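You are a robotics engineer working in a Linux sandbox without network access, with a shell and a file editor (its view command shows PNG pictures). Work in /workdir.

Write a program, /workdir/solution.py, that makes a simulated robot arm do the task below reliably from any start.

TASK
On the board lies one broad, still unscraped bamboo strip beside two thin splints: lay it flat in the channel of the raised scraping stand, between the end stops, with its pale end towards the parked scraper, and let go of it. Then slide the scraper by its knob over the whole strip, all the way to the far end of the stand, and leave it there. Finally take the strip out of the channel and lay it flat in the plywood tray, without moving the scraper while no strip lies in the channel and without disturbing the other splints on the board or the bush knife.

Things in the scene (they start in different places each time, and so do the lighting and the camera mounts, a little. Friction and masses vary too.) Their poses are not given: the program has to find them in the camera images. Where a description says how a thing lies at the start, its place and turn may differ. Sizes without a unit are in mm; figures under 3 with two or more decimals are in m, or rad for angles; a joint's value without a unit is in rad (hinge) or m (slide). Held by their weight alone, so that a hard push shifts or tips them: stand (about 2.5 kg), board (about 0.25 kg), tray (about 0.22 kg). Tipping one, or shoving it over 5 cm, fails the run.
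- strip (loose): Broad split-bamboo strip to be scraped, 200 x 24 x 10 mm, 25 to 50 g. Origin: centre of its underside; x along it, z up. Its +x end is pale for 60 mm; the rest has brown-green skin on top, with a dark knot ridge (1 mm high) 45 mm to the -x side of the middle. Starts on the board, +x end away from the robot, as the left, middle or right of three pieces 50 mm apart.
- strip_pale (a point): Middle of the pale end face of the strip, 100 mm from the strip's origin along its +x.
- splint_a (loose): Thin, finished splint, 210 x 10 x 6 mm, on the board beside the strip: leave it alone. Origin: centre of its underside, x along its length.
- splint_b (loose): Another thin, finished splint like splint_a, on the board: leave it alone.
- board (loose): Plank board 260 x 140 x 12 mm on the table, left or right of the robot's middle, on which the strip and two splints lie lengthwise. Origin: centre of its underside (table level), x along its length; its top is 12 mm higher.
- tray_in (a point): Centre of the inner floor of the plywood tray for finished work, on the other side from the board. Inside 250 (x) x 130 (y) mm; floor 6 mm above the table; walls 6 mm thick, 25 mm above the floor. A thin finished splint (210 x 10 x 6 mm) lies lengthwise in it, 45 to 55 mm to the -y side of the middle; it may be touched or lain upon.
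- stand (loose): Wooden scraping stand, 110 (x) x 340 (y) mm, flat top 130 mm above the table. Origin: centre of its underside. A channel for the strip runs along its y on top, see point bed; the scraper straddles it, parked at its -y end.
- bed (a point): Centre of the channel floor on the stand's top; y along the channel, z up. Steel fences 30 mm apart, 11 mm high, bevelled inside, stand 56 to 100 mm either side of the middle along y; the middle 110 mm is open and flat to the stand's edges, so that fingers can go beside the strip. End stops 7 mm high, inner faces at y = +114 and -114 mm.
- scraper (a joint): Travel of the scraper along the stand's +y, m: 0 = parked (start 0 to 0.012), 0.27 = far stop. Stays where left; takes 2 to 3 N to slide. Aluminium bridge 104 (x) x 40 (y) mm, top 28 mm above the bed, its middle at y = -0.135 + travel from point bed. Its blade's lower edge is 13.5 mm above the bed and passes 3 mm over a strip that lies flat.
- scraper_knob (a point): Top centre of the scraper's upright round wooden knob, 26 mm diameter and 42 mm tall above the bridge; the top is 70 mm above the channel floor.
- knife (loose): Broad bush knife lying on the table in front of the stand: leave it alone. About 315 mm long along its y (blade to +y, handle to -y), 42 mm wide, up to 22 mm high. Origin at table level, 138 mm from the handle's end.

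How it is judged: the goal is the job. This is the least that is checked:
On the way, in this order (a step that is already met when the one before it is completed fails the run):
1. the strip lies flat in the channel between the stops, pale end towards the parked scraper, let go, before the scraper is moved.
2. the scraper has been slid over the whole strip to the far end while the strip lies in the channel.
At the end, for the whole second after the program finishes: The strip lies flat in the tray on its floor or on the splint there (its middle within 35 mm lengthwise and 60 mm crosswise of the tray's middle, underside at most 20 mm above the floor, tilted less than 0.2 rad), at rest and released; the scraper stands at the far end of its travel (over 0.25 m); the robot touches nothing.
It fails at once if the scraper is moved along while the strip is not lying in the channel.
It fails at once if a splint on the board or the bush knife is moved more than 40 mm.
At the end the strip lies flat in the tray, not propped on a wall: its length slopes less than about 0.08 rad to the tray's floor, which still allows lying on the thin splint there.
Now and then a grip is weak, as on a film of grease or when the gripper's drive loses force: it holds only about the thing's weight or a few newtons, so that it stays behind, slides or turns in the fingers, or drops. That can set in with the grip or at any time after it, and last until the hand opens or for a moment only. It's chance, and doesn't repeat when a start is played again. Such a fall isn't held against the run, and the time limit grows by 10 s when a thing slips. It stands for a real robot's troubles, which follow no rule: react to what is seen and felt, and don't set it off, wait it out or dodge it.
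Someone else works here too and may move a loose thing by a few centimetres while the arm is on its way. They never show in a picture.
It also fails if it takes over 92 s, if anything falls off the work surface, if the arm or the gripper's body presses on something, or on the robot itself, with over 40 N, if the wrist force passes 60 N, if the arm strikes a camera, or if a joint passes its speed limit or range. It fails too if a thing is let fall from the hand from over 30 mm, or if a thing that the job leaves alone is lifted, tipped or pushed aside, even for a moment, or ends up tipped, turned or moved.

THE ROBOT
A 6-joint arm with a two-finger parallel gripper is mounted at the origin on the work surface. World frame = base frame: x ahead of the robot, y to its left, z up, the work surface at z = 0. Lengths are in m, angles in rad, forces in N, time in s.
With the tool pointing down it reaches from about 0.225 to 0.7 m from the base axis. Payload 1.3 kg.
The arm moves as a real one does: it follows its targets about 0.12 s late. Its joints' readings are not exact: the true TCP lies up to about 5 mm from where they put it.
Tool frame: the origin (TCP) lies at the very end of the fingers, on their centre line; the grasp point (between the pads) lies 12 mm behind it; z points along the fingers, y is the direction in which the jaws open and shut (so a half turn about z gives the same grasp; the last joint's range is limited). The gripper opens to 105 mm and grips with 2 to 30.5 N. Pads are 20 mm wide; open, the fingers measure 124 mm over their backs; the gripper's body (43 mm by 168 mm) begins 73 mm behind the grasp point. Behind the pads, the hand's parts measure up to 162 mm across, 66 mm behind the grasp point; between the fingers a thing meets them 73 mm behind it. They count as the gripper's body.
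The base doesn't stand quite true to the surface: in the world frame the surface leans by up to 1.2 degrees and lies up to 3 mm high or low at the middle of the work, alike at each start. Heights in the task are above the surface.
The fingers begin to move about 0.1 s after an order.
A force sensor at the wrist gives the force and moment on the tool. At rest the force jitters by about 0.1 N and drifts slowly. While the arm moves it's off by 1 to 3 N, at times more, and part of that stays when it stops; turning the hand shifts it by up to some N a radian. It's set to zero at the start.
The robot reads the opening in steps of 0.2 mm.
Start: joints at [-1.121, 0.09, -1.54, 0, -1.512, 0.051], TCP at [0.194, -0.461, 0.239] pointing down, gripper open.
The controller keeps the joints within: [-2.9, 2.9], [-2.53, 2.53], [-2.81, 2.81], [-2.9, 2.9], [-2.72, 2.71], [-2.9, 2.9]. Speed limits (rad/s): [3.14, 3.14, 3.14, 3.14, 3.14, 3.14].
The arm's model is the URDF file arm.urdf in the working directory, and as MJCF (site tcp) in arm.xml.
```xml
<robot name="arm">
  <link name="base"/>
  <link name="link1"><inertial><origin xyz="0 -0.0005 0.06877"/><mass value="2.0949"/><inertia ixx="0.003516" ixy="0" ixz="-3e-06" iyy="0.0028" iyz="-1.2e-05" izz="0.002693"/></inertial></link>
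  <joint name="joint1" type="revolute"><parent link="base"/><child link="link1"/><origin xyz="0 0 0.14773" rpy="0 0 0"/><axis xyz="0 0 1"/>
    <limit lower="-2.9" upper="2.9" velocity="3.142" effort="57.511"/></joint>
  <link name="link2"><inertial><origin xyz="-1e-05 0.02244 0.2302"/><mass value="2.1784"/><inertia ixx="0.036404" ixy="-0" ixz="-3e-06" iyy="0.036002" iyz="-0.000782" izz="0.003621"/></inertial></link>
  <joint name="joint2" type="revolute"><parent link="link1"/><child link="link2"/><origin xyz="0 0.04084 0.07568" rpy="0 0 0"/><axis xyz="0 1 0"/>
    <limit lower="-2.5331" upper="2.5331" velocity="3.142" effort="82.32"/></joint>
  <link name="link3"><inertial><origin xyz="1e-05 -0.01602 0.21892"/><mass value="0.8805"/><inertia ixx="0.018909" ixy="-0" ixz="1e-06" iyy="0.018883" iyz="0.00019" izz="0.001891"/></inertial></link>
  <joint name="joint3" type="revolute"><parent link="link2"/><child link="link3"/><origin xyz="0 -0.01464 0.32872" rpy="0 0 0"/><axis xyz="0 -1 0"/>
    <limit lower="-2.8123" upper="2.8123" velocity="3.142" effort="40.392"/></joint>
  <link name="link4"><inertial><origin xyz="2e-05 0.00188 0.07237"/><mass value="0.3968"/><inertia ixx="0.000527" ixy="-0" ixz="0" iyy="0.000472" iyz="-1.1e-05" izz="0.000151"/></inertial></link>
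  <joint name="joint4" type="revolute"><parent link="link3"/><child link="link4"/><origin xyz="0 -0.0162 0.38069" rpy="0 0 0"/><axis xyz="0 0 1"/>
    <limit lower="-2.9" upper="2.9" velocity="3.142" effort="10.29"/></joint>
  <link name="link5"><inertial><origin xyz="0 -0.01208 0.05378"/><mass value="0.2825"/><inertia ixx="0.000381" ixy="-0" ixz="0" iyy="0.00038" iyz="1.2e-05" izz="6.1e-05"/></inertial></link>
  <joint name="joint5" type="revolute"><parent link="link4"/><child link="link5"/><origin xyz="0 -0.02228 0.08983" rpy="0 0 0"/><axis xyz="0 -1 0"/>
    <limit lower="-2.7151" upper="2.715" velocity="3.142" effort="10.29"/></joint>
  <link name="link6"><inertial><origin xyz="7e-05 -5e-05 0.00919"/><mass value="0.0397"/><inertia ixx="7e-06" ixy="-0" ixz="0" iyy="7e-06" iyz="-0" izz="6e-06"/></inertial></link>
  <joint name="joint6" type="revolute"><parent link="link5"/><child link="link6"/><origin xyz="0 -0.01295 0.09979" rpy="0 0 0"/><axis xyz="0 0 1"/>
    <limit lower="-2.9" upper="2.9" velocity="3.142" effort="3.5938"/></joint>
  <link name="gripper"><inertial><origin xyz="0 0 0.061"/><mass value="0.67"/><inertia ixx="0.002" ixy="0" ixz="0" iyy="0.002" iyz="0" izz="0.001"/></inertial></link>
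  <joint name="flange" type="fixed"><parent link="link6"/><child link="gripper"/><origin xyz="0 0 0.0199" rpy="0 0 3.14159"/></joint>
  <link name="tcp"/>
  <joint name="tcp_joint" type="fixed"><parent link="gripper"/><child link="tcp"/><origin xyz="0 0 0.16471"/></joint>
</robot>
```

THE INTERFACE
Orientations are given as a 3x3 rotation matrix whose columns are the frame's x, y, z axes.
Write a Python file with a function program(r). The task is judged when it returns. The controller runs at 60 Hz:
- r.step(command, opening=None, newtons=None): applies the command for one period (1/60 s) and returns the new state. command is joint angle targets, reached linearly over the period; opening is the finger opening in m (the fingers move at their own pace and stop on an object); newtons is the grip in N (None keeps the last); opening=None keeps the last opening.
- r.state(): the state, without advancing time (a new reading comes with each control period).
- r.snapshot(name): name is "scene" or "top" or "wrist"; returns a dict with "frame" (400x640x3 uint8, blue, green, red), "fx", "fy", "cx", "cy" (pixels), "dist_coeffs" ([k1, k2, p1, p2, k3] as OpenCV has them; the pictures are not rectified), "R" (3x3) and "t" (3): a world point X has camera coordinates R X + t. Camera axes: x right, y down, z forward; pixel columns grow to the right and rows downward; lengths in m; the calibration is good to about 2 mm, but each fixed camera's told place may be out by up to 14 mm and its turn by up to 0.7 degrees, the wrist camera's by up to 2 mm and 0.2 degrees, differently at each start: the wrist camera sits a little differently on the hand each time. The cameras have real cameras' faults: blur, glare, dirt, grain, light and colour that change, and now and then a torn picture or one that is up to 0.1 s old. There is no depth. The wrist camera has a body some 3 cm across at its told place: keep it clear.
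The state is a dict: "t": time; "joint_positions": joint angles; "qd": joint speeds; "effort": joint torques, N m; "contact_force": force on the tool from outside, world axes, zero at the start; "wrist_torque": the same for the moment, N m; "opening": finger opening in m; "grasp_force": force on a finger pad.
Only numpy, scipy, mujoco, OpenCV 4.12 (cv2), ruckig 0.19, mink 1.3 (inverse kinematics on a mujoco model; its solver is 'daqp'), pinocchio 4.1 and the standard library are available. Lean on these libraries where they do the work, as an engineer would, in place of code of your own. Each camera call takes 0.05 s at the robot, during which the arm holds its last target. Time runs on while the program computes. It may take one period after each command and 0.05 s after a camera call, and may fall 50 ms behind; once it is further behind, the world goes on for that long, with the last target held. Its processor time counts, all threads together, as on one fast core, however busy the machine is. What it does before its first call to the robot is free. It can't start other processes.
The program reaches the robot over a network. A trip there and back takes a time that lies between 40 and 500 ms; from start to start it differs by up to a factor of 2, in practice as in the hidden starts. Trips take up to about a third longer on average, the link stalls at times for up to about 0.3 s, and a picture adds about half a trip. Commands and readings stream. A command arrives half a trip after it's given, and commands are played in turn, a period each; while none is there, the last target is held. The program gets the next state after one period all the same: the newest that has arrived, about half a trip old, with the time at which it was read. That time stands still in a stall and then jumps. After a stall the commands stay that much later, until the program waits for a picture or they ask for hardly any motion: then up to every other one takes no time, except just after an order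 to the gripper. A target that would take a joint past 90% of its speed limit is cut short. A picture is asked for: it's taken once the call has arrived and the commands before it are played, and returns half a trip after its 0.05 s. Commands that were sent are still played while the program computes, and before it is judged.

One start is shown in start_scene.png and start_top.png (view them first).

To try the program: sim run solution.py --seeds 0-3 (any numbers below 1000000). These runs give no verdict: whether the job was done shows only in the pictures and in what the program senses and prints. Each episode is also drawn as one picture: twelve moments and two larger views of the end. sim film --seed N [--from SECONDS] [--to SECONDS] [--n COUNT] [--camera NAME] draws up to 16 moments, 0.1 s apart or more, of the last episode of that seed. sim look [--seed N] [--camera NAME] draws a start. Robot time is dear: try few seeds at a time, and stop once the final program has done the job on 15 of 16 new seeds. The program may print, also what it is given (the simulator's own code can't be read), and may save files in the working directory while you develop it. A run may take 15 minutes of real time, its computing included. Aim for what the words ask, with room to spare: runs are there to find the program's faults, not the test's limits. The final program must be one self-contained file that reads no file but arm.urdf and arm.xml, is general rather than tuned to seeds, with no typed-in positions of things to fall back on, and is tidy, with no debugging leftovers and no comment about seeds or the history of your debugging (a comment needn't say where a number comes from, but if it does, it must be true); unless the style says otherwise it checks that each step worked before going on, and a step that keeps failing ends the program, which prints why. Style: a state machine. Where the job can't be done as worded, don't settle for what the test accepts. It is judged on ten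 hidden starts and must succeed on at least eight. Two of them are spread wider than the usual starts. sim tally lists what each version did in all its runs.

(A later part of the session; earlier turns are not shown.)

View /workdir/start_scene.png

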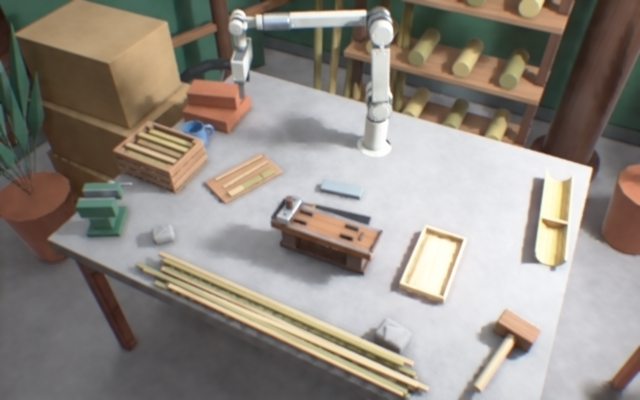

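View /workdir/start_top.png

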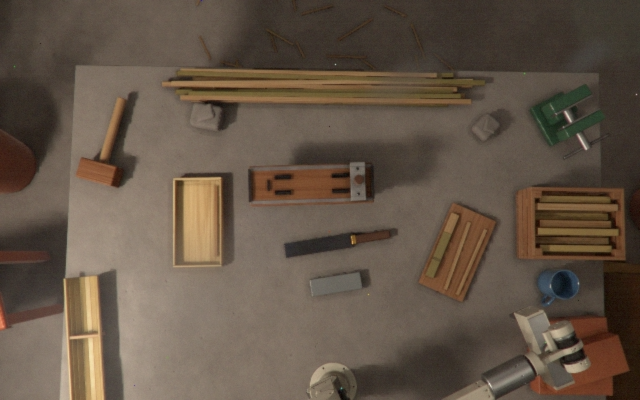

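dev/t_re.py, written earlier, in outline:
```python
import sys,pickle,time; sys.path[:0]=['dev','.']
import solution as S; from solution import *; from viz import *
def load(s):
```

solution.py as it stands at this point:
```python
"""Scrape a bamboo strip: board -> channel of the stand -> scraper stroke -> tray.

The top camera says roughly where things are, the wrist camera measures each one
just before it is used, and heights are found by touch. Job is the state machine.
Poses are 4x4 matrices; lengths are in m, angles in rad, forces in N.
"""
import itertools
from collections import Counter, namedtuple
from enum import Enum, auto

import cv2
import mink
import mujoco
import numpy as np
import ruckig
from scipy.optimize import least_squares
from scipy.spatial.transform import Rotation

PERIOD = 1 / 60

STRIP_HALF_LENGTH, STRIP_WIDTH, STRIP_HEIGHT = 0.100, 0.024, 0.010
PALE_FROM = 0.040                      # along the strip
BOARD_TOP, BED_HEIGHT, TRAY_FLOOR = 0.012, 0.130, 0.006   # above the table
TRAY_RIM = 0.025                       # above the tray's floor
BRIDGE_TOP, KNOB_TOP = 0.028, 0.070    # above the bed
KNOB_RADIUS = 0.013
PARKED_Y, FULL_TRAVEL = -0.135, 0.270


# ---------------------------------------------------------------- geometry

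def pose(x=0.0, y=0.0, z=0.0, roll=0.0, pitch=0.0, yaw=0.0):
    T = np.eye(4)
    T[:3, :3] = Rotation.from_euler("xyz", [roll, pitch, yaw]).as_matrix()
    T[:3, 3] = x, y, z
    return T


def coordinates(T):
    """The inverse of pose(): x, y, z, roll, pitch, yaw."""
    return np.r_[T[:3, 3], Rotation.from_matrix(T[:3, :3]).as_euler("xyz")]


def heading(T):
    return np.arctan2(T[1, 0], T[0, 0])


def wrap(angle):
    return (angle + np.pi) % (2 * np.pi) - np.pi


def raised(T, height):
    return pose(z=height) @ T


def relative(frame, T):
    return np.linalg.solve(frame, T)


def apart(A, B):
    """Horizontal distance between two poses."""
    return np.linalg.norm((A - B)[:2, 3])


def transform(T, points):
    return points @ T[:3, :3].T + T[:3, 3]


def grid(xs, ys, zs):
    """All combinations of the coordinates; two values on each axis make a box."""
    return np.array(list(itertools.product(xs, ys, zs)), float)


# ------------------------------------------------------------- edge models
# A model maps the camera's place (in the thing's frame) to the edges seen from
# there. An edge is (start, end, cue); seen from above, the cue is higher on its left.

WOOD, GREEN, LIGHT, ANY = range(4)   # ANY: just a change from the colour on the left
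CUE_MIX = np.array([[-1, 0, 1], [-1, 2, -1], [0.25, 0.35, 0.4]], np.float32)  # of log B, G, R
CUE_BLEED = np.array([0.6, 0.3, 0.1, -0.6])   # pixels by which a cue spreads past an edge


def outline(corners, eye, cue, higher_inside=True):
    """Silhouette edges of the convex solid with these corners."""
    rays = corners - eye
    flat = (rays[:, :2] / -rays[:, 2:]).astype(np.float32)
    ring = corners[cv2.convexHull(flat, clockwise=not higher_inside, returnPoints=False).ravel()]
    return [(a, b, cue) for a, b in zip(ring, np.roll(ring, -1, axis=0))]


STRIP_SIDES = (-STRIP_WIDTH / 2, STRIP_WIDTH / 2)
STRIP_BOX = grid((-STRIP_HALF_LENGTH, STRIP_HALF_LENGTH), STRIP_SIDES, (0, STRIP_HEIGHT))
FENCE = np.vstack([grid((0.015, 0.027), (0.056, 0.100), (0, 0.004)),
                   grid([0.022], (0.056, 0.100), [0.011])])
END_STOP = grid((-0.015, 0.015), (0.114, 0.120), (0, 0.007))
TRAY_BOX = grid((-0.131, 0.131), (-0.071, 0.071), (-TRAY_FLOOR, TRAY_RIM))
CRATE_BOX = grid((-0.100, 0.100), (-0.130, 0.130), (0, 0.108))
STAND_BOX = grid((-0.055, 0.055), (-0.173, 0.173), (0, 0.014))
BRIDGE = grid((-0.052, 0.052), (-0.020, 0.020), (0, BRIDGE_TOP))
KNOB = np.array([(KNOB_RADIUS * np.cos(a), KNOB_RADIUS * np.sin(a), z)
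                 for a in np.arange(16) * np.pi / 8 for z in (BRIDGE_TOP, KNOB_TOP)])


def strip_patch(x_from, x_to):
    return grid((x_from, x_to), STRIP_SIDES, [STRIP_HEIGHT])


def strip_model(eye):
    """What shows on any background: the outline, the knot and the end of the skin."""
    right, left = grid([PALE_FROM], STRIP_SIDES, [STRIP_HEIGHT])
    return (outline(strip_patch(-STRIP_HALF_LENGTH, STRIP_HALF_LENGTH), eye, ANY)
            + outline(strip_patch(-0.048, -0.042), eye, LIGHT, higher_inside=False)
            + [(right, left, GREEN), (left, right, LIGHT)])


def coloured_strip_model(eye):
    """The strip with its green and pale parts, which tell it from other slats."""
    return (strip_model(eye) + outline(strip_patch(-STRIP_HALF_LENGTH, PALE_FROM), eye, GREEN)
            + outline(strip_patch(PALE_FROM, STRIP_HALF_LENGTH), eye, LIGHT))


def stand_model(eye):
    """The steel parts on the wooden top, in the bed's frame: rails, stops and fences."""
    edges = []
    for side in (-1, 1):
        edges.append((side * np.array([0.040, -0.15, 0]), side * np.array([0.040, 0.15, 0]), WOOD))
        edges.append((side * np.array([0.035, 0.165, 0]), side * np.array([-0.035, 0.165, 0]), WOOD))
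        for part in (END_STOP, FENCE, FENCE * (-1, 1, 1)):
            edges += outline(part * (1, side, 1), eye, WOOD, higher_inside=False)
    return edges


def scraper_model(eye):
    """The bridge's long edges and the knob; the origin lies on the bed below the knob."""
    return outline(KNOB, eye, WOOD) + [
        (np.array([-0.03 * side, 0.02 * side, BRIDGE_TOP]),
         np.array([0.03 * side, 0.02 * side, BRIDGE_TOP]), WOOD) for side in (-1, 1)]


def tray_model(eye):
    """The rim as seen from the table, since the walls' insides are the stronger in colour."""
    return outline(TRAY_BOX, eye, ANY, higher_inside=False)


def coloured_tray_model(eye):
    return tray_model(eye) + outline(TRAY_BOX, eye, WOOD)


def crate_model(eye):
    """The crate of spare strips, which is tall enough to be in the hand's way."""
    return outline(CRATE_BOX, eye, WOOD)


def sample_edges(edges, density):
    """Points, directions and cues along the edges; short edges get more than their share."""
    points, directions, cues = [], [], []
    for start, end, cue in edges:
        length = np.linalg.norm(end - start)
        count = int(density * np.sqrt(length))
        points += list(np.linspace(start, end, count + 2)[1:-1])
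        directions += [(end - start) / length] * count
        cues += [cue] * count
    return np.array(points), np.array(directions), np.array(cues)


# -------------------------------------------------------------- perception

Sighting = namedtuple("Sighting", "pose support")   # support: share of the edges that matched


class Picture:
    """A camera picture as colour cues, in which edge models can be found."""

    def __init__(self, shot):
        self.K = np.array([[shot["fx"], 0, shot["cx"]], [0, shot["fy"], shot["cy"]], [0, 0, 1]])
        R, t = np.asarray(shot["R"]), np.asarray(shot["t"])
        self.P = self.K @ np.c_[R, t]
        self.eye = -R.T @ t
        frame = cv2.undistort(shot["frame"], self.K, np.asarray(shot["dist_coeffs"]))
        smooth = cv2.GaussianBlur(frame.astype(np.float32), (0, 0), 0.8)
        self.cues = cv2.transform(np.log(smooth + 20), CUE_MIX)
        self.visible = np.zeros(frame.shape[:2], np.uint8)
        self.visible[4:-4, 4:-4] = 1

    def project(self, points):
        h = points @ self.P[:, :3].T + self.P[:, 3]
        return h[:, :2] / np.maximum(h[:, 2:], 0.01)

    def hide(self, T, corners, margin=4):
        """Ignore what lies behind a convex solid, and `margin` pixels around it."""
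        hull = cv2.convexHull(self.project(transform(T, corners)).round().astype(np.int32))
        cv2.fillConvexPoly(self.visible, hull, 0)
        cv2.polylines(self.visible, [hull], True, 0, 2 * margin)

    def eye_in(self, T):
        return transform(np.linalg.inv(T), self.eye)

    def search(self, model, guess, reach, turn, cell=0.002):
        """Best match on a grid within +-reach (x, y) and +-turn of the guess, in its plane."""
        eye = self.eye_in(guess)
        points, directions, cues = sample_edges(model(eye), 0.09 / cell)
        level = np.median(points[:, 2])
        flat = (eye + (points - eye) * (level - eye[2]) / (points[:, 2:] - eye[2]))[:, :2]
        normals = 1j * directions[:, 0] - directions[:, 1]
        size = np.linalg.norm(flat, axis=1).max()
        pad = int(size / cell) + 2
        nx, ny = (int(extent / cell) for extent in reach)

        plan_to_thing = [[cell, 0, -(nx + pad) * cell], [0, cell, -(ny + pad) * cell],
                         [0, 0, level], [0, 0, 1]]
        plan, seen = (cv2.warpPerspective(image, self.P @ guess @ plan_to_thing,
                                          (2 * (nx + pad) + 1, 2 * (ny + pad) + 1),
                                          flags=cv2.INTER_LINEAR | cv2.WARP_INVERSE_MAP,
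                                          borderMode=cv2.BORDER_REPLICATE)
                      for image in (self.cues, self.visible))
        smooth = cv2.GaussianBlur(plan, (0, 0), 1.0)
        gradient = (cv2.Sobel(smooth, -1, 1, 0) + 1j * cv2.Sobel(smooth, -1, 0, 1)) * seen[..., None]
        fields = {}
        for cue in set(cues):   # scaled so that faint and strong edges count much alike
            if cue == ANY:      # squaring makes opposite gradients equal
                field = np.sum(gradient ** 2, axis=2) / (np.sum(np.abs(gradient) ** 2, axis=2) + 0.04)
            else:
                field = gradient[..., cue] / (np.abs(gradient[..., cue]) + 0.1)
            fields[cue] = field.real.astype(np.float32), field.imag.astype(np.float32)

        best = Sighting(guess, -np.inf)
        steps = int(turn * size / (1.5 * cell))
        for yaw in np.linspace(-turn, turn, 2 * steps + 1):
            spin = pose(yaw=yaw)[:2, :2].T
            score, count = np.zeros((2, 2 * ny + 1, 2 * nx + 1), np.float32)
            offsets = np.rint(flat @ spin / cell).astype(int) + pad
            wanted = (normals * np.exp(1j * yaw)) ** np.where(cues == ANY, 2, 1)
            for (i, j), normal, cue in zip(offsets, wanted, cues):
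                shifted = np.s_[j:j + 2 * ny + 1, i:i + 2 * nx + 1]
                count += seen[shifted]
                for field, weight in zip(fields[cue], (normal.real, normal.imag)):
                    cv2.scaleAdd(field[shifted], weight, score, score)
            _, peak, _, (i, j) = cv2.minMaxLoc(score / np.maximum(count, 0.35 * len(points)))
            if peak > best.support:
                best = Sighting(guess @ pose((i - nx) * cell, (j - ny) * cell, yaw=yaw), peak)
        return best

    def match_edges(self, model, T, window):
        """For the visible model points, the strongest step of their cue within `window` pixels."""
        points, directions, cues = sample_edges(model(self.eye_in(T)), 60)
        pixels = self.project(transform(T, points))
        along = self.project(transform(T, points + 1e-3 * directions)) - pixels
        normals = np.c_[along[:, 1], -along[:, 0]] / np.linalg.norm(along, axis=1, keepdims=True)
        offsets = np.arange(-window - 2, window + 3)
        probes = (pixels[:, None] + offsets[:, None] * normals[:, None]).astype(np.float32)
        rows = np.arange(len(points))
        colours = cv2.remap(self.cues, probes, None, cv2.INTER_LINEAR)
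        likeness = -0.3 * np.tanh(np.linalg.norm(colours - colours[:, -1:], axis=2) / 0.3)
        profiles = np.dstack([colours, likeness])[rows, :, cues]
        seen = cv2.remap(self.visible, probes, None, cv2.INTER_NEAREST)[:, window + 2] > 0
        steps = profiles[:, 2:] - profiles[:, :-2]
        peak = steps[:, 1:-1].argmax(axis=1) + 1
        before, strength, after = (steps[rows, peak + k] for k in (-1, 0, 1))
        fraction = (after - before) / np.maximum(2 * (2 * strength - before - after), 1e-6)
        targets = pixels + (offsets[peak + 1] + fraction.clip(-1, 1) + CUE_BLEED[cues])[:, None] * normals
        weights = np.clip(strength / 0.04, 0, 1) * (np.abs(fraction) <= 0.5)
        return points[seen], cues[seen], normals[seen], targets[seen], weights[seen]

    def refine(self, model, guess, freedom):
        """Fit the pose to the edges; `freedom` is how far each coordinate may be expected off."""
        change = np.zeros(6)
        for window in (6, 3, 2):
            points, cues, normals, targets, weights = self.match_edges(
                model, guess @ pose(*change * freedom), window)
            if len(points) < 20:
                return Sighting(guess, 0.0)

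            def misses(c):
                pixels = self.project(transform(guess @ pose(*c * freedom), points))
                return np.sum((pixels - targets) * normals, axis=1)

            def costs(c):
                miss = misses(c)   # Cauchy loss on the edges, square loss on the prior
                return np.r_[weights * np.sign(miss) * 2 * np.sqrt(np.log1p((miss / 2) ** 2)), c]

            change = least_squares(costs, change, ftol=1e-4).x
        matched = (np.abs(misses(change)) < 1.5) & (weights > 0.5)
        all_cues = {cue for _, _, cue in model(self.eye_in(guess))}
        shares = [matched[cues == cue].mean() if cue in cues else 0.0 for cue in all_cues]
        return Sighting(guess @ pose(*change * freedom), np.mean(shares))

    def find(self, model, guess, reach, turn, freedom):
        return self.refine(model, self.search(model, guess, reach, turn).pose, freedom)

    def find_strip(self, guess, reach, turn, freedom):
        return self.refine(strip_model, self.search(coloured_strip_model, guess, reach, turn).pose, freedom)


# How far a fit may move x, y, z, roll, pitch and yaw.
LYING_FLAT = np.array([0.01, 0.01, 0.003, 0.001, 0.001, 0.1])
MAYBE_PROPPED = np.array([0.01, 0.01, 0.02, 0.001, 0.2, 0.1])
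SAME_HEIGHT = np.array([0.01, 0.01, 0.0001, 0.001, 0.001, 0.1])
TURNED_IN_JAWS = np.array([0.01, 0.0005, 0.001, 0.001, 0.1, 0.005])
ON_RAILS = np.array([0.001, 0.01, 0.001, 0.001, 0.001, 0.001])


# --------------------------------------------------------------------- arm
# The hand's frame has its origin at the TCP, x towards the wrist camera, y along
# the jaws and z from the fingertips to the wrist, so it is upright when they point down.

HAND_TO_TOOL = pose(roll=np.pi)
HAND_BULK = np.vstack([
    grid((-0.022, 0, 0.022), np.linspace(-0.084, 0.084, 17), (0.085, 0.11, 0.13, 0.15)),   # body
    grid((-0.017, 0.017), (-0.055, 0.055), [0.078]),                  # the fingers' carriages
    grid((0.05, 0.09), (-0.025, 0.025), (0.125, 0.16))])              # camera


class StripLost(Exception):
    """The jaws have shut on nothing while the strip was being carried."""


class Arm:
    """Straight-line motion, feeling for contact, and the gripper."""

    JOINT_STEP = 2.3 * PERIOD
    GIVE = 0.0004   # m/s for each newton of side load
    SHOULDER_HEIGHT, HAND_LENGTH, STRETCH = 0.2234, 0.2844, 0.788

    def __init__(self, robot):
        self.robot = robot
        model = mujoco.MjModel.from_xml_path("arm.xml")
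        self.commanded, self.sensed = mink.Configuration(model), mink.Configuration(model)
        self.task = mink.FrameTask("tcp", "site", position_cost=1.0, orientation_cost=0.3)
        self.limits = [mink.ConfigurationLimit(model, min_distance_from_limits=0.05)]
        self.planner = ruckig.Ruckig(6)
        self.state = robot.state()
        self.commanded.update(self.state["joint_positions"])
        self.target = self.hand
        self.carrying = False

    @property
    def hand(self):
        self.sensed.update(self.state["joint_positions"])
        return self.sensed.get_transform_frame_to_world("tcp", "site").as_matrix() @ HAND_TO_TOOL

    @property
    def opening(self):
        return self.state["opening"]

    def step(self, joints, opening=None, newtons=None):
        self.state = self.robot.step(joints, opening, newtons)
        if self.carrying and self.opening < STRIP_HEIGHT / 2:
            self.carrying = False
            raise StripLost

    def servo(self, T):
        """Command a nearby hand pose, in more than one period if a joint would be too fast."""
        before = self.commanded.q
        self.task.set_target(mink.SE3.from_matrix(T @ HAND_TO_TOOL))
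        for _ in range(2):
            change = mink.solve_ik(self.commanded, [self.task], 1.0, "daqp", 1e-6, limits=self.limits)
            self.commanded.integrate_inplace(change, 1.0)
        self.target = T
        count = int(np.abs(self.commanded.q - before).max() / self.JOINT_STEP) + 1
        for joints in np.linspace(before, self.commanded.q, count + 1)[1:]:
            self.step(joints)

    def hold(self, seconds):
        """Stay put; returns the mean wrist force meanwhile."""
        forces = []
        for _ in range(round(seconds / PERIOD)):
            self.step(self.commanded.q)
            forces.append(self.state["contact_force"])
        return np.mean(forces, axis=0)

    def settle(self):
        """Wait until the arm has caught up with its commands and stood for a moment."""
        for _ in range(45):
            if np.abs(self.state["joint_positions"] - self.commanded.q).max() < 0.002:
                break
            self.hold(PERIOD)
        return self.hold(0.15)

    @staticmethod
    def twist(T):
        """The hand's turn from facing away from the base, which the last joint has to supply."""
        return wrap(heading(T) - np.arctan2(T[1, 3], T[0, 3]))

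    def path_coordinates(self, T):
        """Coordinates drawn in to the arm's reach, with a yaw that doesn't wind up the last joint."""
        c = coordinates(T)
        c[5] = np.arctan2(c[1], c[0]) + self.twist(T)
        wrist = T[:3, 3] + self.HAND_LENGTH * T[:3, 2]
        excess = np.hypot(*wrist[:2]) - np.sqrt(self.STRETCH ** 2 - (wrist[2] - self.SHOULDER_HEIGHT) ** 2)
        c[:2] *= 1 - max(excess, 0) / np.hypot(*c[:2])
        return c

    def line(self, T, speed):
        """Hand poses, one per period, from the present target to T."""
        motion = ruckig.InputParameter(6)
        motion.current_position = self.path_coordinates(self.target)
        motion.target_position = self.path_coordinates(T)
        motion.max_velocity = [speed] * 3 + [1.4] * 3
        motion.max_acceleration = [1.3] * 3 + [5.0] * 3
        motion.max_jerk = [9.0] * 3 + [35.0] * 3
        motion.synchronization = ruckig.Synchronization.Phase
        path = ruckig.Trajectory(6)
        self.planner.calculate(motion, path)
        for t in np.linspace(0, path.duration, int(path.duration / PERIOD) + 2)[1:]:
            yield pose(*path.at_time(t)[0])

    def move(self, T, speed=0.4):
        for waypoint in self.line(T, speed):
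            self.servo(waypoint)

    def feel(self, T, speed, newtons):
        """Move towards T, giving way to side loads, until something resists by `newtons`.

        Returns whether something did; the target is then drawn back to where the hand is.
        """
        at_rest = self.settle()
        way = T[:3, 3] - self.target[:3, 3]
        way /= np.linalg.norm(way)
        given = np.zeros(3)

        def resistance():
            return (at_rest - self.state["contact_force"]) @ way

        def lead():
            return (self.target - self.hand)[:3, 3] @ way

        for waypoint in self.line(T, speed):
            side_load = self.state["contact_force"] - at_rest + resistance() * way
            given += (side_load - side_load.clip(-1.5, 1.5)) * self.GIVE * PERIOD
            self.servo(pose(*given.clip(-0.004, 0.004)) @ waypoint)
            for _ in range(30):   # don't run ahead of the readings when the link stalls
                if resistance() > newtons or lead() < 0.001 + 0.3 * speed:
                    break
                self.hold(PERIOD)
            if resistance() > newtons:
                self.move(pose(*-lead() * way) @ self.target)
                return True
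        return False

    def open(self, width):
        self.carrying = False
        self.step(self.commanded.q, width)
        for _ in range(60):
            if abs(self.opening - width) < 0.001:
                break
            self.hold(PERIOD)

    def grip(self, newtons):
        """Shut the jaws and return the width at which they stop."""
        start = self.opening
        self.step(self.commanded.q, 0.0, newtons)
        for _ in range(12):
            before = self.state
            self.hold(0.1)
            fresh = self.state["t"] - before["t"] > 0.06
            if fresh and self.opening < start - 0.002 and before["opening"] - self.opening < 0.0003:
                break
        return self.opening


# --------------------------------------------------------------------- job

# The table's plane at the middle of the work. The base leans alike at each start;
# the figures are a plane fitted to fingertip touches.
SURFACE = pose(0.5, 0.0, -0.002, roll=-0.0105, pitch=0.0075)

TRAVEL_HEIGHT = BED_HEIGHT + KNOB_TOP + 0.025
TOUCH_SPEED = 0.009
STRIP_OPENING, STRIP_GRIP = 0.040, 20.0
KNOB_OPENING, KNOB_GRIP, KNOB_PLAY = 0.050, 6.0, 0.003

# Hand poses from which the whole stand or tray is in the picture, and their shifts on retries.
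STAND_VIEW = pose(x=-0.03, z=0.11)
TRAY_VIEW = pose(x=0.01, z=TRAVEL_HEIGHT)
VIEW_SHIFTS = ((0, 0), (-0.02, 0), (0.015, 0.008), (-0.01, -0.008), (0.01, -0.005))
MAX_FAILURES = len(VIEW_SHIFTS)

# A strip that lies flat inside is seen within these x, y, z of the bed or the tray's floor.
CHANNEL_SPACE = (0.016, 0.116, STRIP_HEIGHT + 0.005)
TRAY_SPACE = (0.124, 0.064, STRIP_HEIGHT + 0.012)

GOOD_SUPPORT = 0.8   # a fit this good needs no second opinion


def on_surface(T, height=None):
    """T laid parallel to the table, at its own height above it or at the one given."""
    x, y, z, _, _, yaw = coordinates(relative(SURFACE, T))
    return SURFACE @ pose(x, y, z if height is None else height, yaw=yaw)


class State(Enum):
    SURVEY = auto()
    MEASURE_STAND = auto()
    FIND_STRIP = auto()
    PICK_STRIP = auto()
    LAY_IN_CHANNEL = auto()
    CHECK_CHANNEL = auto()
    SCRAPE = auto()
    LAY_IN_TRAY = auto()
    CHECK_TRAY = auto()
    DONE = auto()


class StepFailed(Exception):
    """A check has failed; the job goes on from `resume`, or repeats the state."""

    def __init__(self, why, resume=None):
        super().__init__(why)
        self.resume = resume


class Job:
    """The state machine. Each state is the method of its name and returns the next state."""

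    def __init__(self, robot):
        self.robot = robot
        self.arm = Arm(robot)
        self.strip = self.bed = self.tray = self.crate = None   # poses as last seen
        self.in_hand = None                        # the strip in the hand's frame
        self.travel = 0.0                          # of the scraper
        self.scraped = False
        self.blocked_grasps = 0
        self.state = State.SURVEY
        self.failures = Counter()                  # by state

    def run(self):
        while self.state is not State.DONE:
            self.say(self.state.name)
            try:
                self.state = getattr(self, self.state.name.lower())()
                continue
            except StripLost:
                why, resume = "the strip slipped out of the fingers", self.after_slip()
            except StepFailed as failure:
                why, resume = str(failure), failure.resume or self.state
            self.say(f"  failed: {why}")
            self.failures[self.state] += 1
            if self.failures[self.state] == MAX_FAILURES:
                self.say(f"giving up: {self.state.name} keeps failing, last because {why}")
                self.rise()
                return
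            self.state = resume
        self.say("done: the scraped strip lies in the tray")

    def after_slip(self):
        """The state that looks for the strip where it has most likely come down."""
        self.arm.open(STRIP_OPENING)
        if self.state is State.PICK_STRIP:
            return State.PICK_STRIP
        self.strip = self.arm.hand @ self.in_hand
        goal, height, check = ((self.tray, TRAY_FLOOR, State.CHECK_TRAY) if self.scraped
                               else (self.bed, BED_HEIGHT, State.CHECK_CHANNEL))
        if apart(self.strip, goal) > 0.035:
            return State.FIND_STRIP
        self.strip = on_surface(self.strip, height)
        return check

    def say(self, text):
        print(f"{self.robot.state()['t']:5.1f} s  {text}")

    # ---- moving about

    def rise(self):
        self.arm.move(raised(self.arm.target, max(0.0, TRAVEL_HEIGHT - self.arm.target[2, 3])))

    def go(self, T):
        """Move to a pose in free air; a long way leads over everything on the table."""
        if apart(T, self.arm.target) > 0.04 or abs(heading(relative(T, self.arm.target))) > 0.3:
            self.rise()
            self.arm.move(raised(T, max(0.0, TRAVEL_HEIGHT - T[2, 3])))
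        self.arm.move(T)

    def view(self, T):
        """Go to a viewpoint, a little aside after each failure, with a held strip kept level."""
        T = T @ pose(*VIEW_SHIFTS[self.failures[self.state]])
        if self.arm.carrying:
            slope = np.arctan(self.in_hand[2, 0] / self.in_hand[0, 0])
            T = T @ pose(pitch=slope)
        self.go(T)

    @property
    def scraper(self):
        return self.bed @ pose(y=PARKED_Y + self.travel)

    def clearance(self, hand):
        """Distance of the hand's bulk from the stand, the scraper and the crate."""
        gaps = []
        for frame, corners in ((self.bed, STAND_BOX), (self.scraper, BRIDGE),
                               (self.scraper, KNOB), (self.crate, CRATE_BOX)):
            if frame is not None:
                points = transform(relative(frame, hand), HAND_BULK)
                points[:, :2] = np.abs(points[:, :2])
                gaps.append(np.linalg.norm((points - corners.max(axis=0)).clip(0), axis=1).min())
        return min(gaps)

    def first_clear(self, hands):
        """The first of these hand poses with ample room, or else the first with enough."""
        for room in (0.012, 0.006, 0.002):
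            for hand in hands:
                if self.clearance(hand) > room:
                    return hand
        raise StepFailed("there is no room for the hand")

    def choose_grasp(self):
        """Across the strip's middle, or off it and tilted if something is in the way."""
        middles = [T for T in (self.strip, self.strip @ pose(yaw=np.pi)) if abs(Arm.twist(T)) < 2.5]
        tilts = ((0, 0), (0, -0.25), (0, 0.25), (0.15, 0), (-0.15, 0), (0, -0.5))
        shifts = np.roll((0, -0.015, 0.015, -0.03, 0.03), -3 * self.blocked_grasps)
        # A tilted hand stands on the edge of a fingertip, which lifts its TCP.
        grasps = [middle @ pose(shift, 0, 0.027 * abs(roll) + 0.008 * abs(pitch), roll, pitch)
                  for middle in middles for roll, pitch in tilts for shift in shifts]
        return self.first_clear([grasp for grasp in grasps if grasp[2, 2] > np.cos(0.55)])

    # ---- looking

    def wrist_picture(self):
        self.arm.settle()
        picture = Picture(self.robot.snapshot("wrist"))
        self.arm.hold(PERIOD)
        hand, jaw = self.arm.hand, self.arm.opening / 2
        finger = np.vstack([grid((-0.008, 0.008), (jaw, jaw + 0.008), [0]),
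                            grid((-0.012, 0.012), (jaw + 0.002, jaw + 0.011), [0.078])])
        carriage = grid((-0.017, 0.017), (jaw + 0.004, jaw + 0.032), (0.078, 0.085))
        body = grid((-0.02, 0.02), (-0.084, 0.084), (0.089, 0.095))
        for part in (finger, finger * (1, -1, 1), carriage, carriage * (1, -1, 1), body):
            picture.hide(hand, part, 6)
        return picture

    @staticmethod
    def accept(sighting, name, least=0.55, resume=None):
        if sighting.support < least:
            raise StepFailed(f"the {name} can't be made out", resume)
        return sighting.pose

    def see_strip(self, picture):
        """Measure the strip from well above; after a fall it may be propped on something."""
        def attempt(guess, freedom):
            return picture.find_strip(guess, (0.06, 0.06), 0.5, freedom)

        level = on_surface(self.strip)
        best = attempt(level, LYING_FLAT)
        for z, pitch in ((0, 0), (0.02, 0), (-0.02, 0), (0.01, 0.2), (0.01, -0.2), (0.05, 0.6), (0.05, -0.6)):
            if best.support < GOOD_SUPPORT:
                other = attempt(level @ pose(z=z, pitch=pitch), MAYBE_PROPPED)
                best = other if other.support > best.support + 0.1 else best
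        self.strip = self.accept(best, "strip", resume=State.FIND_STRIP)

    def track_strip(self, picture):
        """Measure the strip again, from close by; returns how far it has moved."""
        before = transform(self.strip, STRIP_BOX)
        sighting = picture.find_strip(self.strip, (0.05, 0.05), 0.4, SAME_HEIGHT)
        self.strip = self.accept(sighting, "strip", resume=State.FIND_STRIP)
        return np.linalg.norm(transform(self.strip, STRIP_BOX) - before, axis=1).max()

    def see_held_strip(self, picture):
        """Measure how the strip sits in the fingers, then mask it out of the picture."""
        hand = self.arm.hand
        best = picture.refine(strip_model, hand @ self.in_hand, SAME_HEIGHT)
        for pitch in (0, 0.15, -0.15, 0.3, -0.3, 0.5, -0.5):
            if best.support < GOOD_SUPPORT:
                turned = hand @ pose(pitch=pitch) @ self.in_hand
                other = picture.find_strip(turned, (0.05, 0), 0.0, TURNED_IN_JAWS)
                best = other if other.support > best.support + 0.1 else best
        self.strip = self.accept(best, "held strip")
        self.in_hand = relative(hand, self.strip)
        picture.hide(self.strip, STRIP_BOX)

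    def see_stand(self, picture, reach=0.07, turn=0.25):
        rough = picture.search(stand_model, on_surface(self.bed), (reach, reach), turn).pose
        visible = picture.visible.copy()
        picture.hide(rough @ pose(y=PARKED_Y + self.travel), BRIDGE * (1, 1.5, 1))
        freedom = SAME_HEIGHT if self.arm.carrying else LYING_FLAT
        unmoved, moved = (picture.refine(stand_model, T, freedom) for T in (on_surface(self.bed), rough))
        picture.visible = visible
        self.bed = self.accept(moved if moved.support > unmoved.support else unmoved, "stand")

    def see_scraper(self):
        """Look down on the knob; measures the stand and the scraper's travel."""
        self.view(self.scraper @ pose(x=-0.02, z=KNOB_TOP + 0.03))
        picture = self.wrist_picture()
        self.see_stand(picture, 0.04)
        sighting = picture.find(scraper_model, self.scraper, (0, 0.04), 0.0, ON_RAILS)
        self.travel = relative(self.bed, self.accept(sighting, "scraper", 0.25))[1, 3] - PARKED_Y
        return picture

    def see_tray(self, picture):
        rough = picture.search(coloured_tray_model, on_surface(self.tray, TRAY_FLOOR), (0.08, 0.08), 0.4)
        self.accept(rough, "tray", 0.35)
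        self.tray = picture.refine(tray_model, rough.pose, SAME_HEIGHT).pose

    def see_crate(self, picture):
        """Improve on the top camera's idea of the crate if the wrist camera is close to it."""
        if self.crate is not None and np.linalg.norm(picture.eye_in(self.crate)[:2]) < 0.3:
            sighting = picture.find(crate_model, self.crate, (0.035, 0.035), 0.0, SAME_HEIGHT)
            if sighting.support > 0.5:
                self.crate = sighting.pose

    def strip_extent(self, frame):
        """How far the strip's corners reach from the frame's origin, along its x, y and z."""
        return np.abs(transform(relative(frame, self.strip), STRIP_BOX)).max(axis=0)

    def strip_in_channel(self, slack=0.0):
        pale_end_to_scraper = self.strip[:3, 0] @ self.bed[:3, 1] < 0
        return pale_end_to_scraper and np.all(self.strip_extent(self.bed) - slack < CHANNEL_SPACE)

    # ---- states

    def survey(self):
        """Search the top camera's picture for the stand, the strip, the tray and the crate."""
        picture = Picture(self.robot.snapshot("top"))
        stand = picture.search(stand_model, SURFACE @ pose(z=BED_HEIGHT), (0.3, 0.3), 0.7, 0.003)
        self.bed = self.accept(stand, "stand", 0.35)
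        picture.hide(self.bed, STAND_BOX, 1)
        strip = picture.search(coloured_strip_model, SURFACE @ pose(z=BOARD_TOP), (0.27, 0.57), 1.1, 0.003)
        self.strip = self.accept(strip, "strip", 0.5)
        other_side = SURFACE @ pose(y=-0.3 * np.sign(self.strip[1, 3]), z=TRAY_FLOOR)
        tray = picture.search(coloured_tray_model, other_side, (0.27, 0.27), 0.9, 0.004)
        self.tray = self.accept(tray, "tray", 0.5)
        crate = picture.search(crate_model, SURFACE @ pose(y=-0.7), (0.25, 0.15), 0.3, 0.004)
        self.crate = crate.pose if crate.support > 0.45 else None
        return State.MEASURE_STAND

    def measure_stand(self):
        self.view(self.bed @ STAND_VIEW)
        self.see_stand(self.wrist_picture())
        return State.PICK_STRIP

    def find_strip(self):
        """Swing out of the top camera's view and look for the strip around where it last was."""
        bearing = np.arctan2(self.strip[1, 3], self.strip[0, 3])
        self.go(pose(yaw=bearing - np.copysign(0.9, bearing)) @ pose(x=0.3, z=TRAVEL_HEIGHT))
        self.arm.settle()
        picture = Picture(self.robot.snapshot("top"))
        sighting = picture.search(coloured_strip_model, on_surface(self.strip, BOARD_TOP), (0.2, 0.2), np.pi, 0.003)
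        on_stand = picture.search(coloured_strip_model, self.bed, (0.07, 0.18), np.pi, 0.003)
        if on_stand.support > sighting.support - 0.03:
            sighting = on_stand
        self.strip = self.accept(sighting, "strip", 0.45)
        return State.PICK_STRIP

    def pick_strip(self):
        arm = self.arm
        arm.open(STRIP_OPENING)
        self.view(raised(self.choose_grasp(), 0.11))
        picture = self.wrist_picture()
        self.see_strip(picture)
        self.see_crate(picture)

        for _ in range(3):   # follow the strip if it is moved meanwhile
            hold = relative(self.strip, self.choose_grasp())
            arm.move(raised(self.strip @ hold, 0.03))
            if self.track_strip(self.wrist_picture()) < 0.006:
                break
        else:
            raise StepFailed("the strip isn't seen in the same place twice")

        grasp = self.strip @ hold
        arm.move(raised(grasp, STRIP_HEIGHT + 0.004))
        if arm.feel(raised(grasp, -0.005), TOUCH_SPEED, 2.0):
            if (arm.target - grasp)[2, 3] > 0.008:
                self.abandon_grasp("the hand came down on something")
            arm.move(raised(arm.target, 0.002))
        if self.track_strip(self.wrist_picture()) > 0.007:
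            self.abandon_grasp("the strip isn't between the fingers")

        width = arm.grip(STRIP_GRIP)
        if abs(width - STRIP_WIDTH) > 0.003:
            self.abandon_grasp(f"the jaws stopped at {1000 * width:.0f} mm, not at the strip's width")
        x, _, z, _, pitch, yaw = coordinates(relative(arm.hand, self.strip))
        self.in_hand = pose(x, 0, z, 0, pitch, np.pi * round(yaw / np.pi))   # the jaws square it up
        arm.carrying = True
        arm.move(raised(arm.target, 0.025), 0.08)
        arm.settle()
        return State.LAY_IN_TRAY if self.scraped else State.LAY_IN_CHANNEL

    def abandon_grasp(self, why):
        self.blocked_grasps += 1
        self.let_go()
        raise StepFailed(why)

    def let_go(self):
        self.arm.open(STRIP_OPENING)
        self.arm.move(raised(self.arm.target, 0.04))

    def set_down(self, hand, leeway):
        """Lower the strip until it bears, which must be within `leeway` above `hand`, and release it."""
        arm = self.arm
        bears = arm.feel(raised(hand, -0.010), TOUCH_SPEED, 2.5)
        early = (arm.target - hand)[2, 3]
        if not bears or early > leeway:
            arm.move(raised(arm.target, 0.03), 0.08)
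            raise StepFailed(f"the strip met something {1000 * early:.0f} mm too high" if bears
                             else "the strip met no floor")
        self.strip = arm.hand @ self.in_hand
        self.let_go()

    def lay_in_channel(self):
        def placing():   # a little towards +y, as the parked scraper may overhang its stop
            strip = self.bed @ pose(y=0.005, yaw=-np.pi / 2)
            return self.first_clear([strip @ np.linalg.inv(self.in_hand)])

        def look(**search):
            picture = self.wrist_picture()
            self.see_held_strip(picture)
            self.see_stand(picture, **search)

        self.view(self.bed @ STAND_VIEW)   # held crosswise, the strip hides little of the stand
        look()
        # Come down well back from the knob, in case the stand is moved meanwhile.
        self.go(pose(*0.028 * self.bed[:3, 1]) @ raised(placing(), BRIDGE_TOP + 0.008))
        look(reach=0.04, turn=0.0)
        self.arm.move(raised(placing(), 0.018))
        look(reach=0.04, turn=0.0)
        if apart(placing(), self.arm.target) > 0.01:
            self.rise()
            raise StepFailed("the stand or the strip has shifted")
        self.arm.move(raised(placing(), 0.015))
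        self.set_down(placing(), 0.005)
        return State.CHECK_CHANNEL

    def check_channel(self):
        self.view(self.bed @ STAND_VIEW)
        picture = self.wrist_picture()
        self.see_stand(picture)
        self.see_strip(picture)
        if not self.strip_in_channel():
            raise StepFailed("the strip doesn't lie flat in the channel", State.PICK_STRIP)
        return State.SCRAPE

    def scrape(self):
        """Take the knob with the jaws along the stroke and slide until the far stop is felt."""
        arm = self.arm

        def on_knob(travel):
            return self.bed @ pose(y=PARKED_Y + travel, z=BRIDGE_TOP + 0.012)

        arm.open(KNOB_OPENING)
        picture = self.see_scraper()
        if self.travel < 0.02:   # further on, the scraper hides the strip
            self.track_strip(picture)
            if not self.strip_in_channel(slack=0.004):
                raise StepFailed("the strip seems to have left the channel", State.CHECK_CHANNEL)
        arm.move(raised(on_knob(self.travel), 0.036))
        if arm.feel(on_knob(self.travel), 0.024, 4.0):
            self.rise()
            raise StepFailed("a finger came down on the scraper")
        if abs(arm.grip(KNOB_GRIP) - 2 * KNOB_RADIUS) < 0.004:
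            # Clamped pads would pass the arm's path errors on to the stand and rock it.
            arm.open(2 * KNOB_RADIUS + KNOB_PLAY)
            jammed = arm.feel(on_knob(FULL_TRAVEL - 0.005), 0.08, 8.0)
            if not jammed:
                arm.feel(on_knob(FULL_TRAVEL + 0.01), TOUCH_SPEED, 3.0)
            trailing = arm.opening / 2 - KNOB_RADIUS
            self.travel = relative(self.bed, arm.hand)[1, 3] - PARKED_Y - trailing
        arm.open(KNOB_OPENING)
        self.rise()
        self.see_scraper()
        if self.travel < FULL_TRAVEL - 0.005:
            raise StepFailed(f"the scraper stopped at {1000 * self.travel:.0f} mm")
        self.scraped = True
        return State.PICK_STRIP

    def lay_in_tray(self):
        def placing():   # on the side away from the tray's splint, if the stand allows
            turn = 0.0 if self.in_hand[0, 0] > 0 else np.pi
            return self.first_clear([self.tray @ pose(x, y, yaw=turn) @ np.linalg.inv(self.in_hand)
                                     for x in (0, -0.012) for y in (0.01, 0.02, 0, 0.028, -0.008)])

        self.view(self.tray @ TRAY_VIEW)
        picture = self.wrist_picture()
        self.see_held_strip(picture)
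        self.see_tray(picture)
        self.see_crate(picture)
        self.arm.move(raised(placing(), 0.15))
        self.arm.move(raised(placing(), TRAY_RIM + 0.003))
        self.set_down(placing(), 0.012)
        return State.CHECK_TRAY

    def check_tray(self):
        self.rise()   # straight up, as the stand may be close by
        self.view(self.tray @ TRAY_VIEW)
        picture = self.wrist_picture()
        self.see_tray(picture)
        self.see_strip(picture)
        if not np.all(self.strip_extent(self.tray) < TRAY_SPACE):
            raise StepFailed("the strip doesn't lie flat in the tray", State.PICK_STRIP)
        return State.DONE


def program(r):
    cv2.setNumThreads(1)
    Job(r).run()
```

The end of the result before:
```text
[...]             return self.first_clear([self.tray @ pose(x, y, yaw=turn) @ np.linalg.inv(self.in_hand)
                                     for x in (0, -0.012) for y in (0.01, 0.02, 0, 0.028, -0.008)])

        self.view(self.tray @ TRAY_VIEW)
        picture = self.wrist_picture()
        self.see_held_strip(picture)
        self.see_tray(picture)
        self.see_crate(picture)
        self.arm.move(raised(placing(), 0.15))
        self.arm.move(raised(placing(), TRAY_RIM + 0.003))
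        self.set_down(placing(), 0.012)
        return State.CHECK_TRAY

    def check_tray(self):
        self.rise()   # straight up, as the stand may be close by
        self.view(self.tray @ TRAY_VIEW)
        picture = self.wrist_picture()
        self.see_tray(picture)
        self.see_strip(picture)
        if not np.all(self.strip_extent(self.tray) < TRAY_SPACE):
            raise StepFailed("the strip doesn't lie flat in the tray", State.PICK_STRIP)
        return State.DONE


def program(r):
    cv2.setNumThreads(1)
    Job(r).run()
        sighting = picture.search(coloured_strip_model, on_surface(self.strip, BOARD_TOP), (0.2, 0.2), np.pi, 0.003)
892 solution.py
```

```bash
cd /workdir; python3 - <<'E'
exec(open('dev/ed.py').read())
rep('''        motion = ruckig.InputParameter(6)
        motion.current_position = self.path_coordinates(self.target)
        motion.target_position = self.path_coordinates(T)
''','''        start = self.path_coordinates(self.target)
        motion = ruckig.InputParameter(6)
        motion.current_position = np.zeros(6)
        motion.target_position = (self.path_coordinates(T) - start).round(5)
''')
rep("yield pose(*path.at_time(t)[0])","yield pose(*start + path.at_time(t)[0])")
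rep('''        arm = self.arm

        def on_knob(travel):
            return self.bed @ pose(y=PARKED_Y + travel, z=BRIDGE_TOP + 0.012)
''','''        arm = self.arm
        ends = transform(self.bed, grid([0], (PARKED_Y, PARKED_Y + FULL_TRAVEL), [0]))
        lean = -0.15 if np.linalg.norm(ends[:, :2], axis=1).max() > 0.73 else 0.0   # to reach further

        def on_knob(travel):
            return self.bed @ pose(y=PARKED_Y + travel, z=BRIDGE_TOP + 0.012, pitch=lean)
''')
between("        sighting = picture.search(coloured_strip_model, on_surface","        return State.PICK_STRIP",'''        on_table, on_stand = (
            picture.search(coloured_strip_model, centre, reach, np.pi, 0.003)
            for centre, reach in ((on_surface(self.strip, BOARD_TOP), (0.2, 0.2)), (self.bed, (0.07, 0.18))))
        sighting = on_stand if on_stand.support > on_table.support - 0.03 else on_table
        self.strip = self.accept(sighting, "strip", 0.45)
''')
rep("        for z, pitch in ((0, 0), (0.02, 0), (-0.02, 0), (0.01, 0.2), (0.01, -0.2), (0.05, 0.6), (0.05, -0.6)):","        for z, pitch in ((0, 0), (0.02, 0), (-0.02, 0), (0.01, 0.2), (0.01, -0.2),\n                         (0.05, 0.6), (0.05, -0.6)):")
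rep("# support: share of the edges that matched","# support: how well the edges match, up to 1")
rep("if the stand allows","as far as there is room")
rep("        normals = 1j * directions[:, 0] - directions[:, 1]\n","        normals = 1j * directions[:, 0] - directions[:, 1]   # plane vectors as complex numbers\n")
save()
E
cat > dev/t8.py <<'E'
from t_re import *
sh,_=pickle.load(open('data/run_58737.pkl','rb')); j,_=load(sh[1]); a=j.arm; rng=np.random.default_rng(0); bad=0
for i in range(30000):
    c=np.r_[.5,0,.2,0,0,0]+rng.uniform(-.1,.1,6); a.target=pose(*c)
    d=rng.uniform(-1,1,6)*10**rng.uniform(-7,-.6,6)*(rng.random(6)<.7)
    try: next(a.line(pose(*c+d),rng.choice([.009,.024,.08,.4])))
    except Exception as e: bad+=1
print('planner errors',bad)
E
python3 dev/t8.py; sim run solution.py --seeds 2
```

```text
planner errors 0
seed 2: ran (62.23 s, 1.05 s of it while the program computed)
  peaks (forces smoothed over 0.04 s; joint_speed as a share of its limit): {'wrist_N': 10.3, 'joint_speed': 0.52}; upsets: ['stand was moved 19 mm at 18.3 s']
  printed:
      0.0 s  SURVEY
      0.6 s  MEASURE_STAND
      3.2 s  PICK_STRIP
     13.0 s  LAY_IN_CHANNEL
     23.8 s  CHECK_CHANNEL
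     26.8 s  SCRAPE
     39.9 s  PICK_STRIP
     49.4 s  LAY_IN_TRAY
     59.0 s  CHECK_TRAY
     60.9 s  done: the scraped strip lies in the tray
seed 2 drawn, picture: /workdir/pics/film_30_2.png
1 run
```

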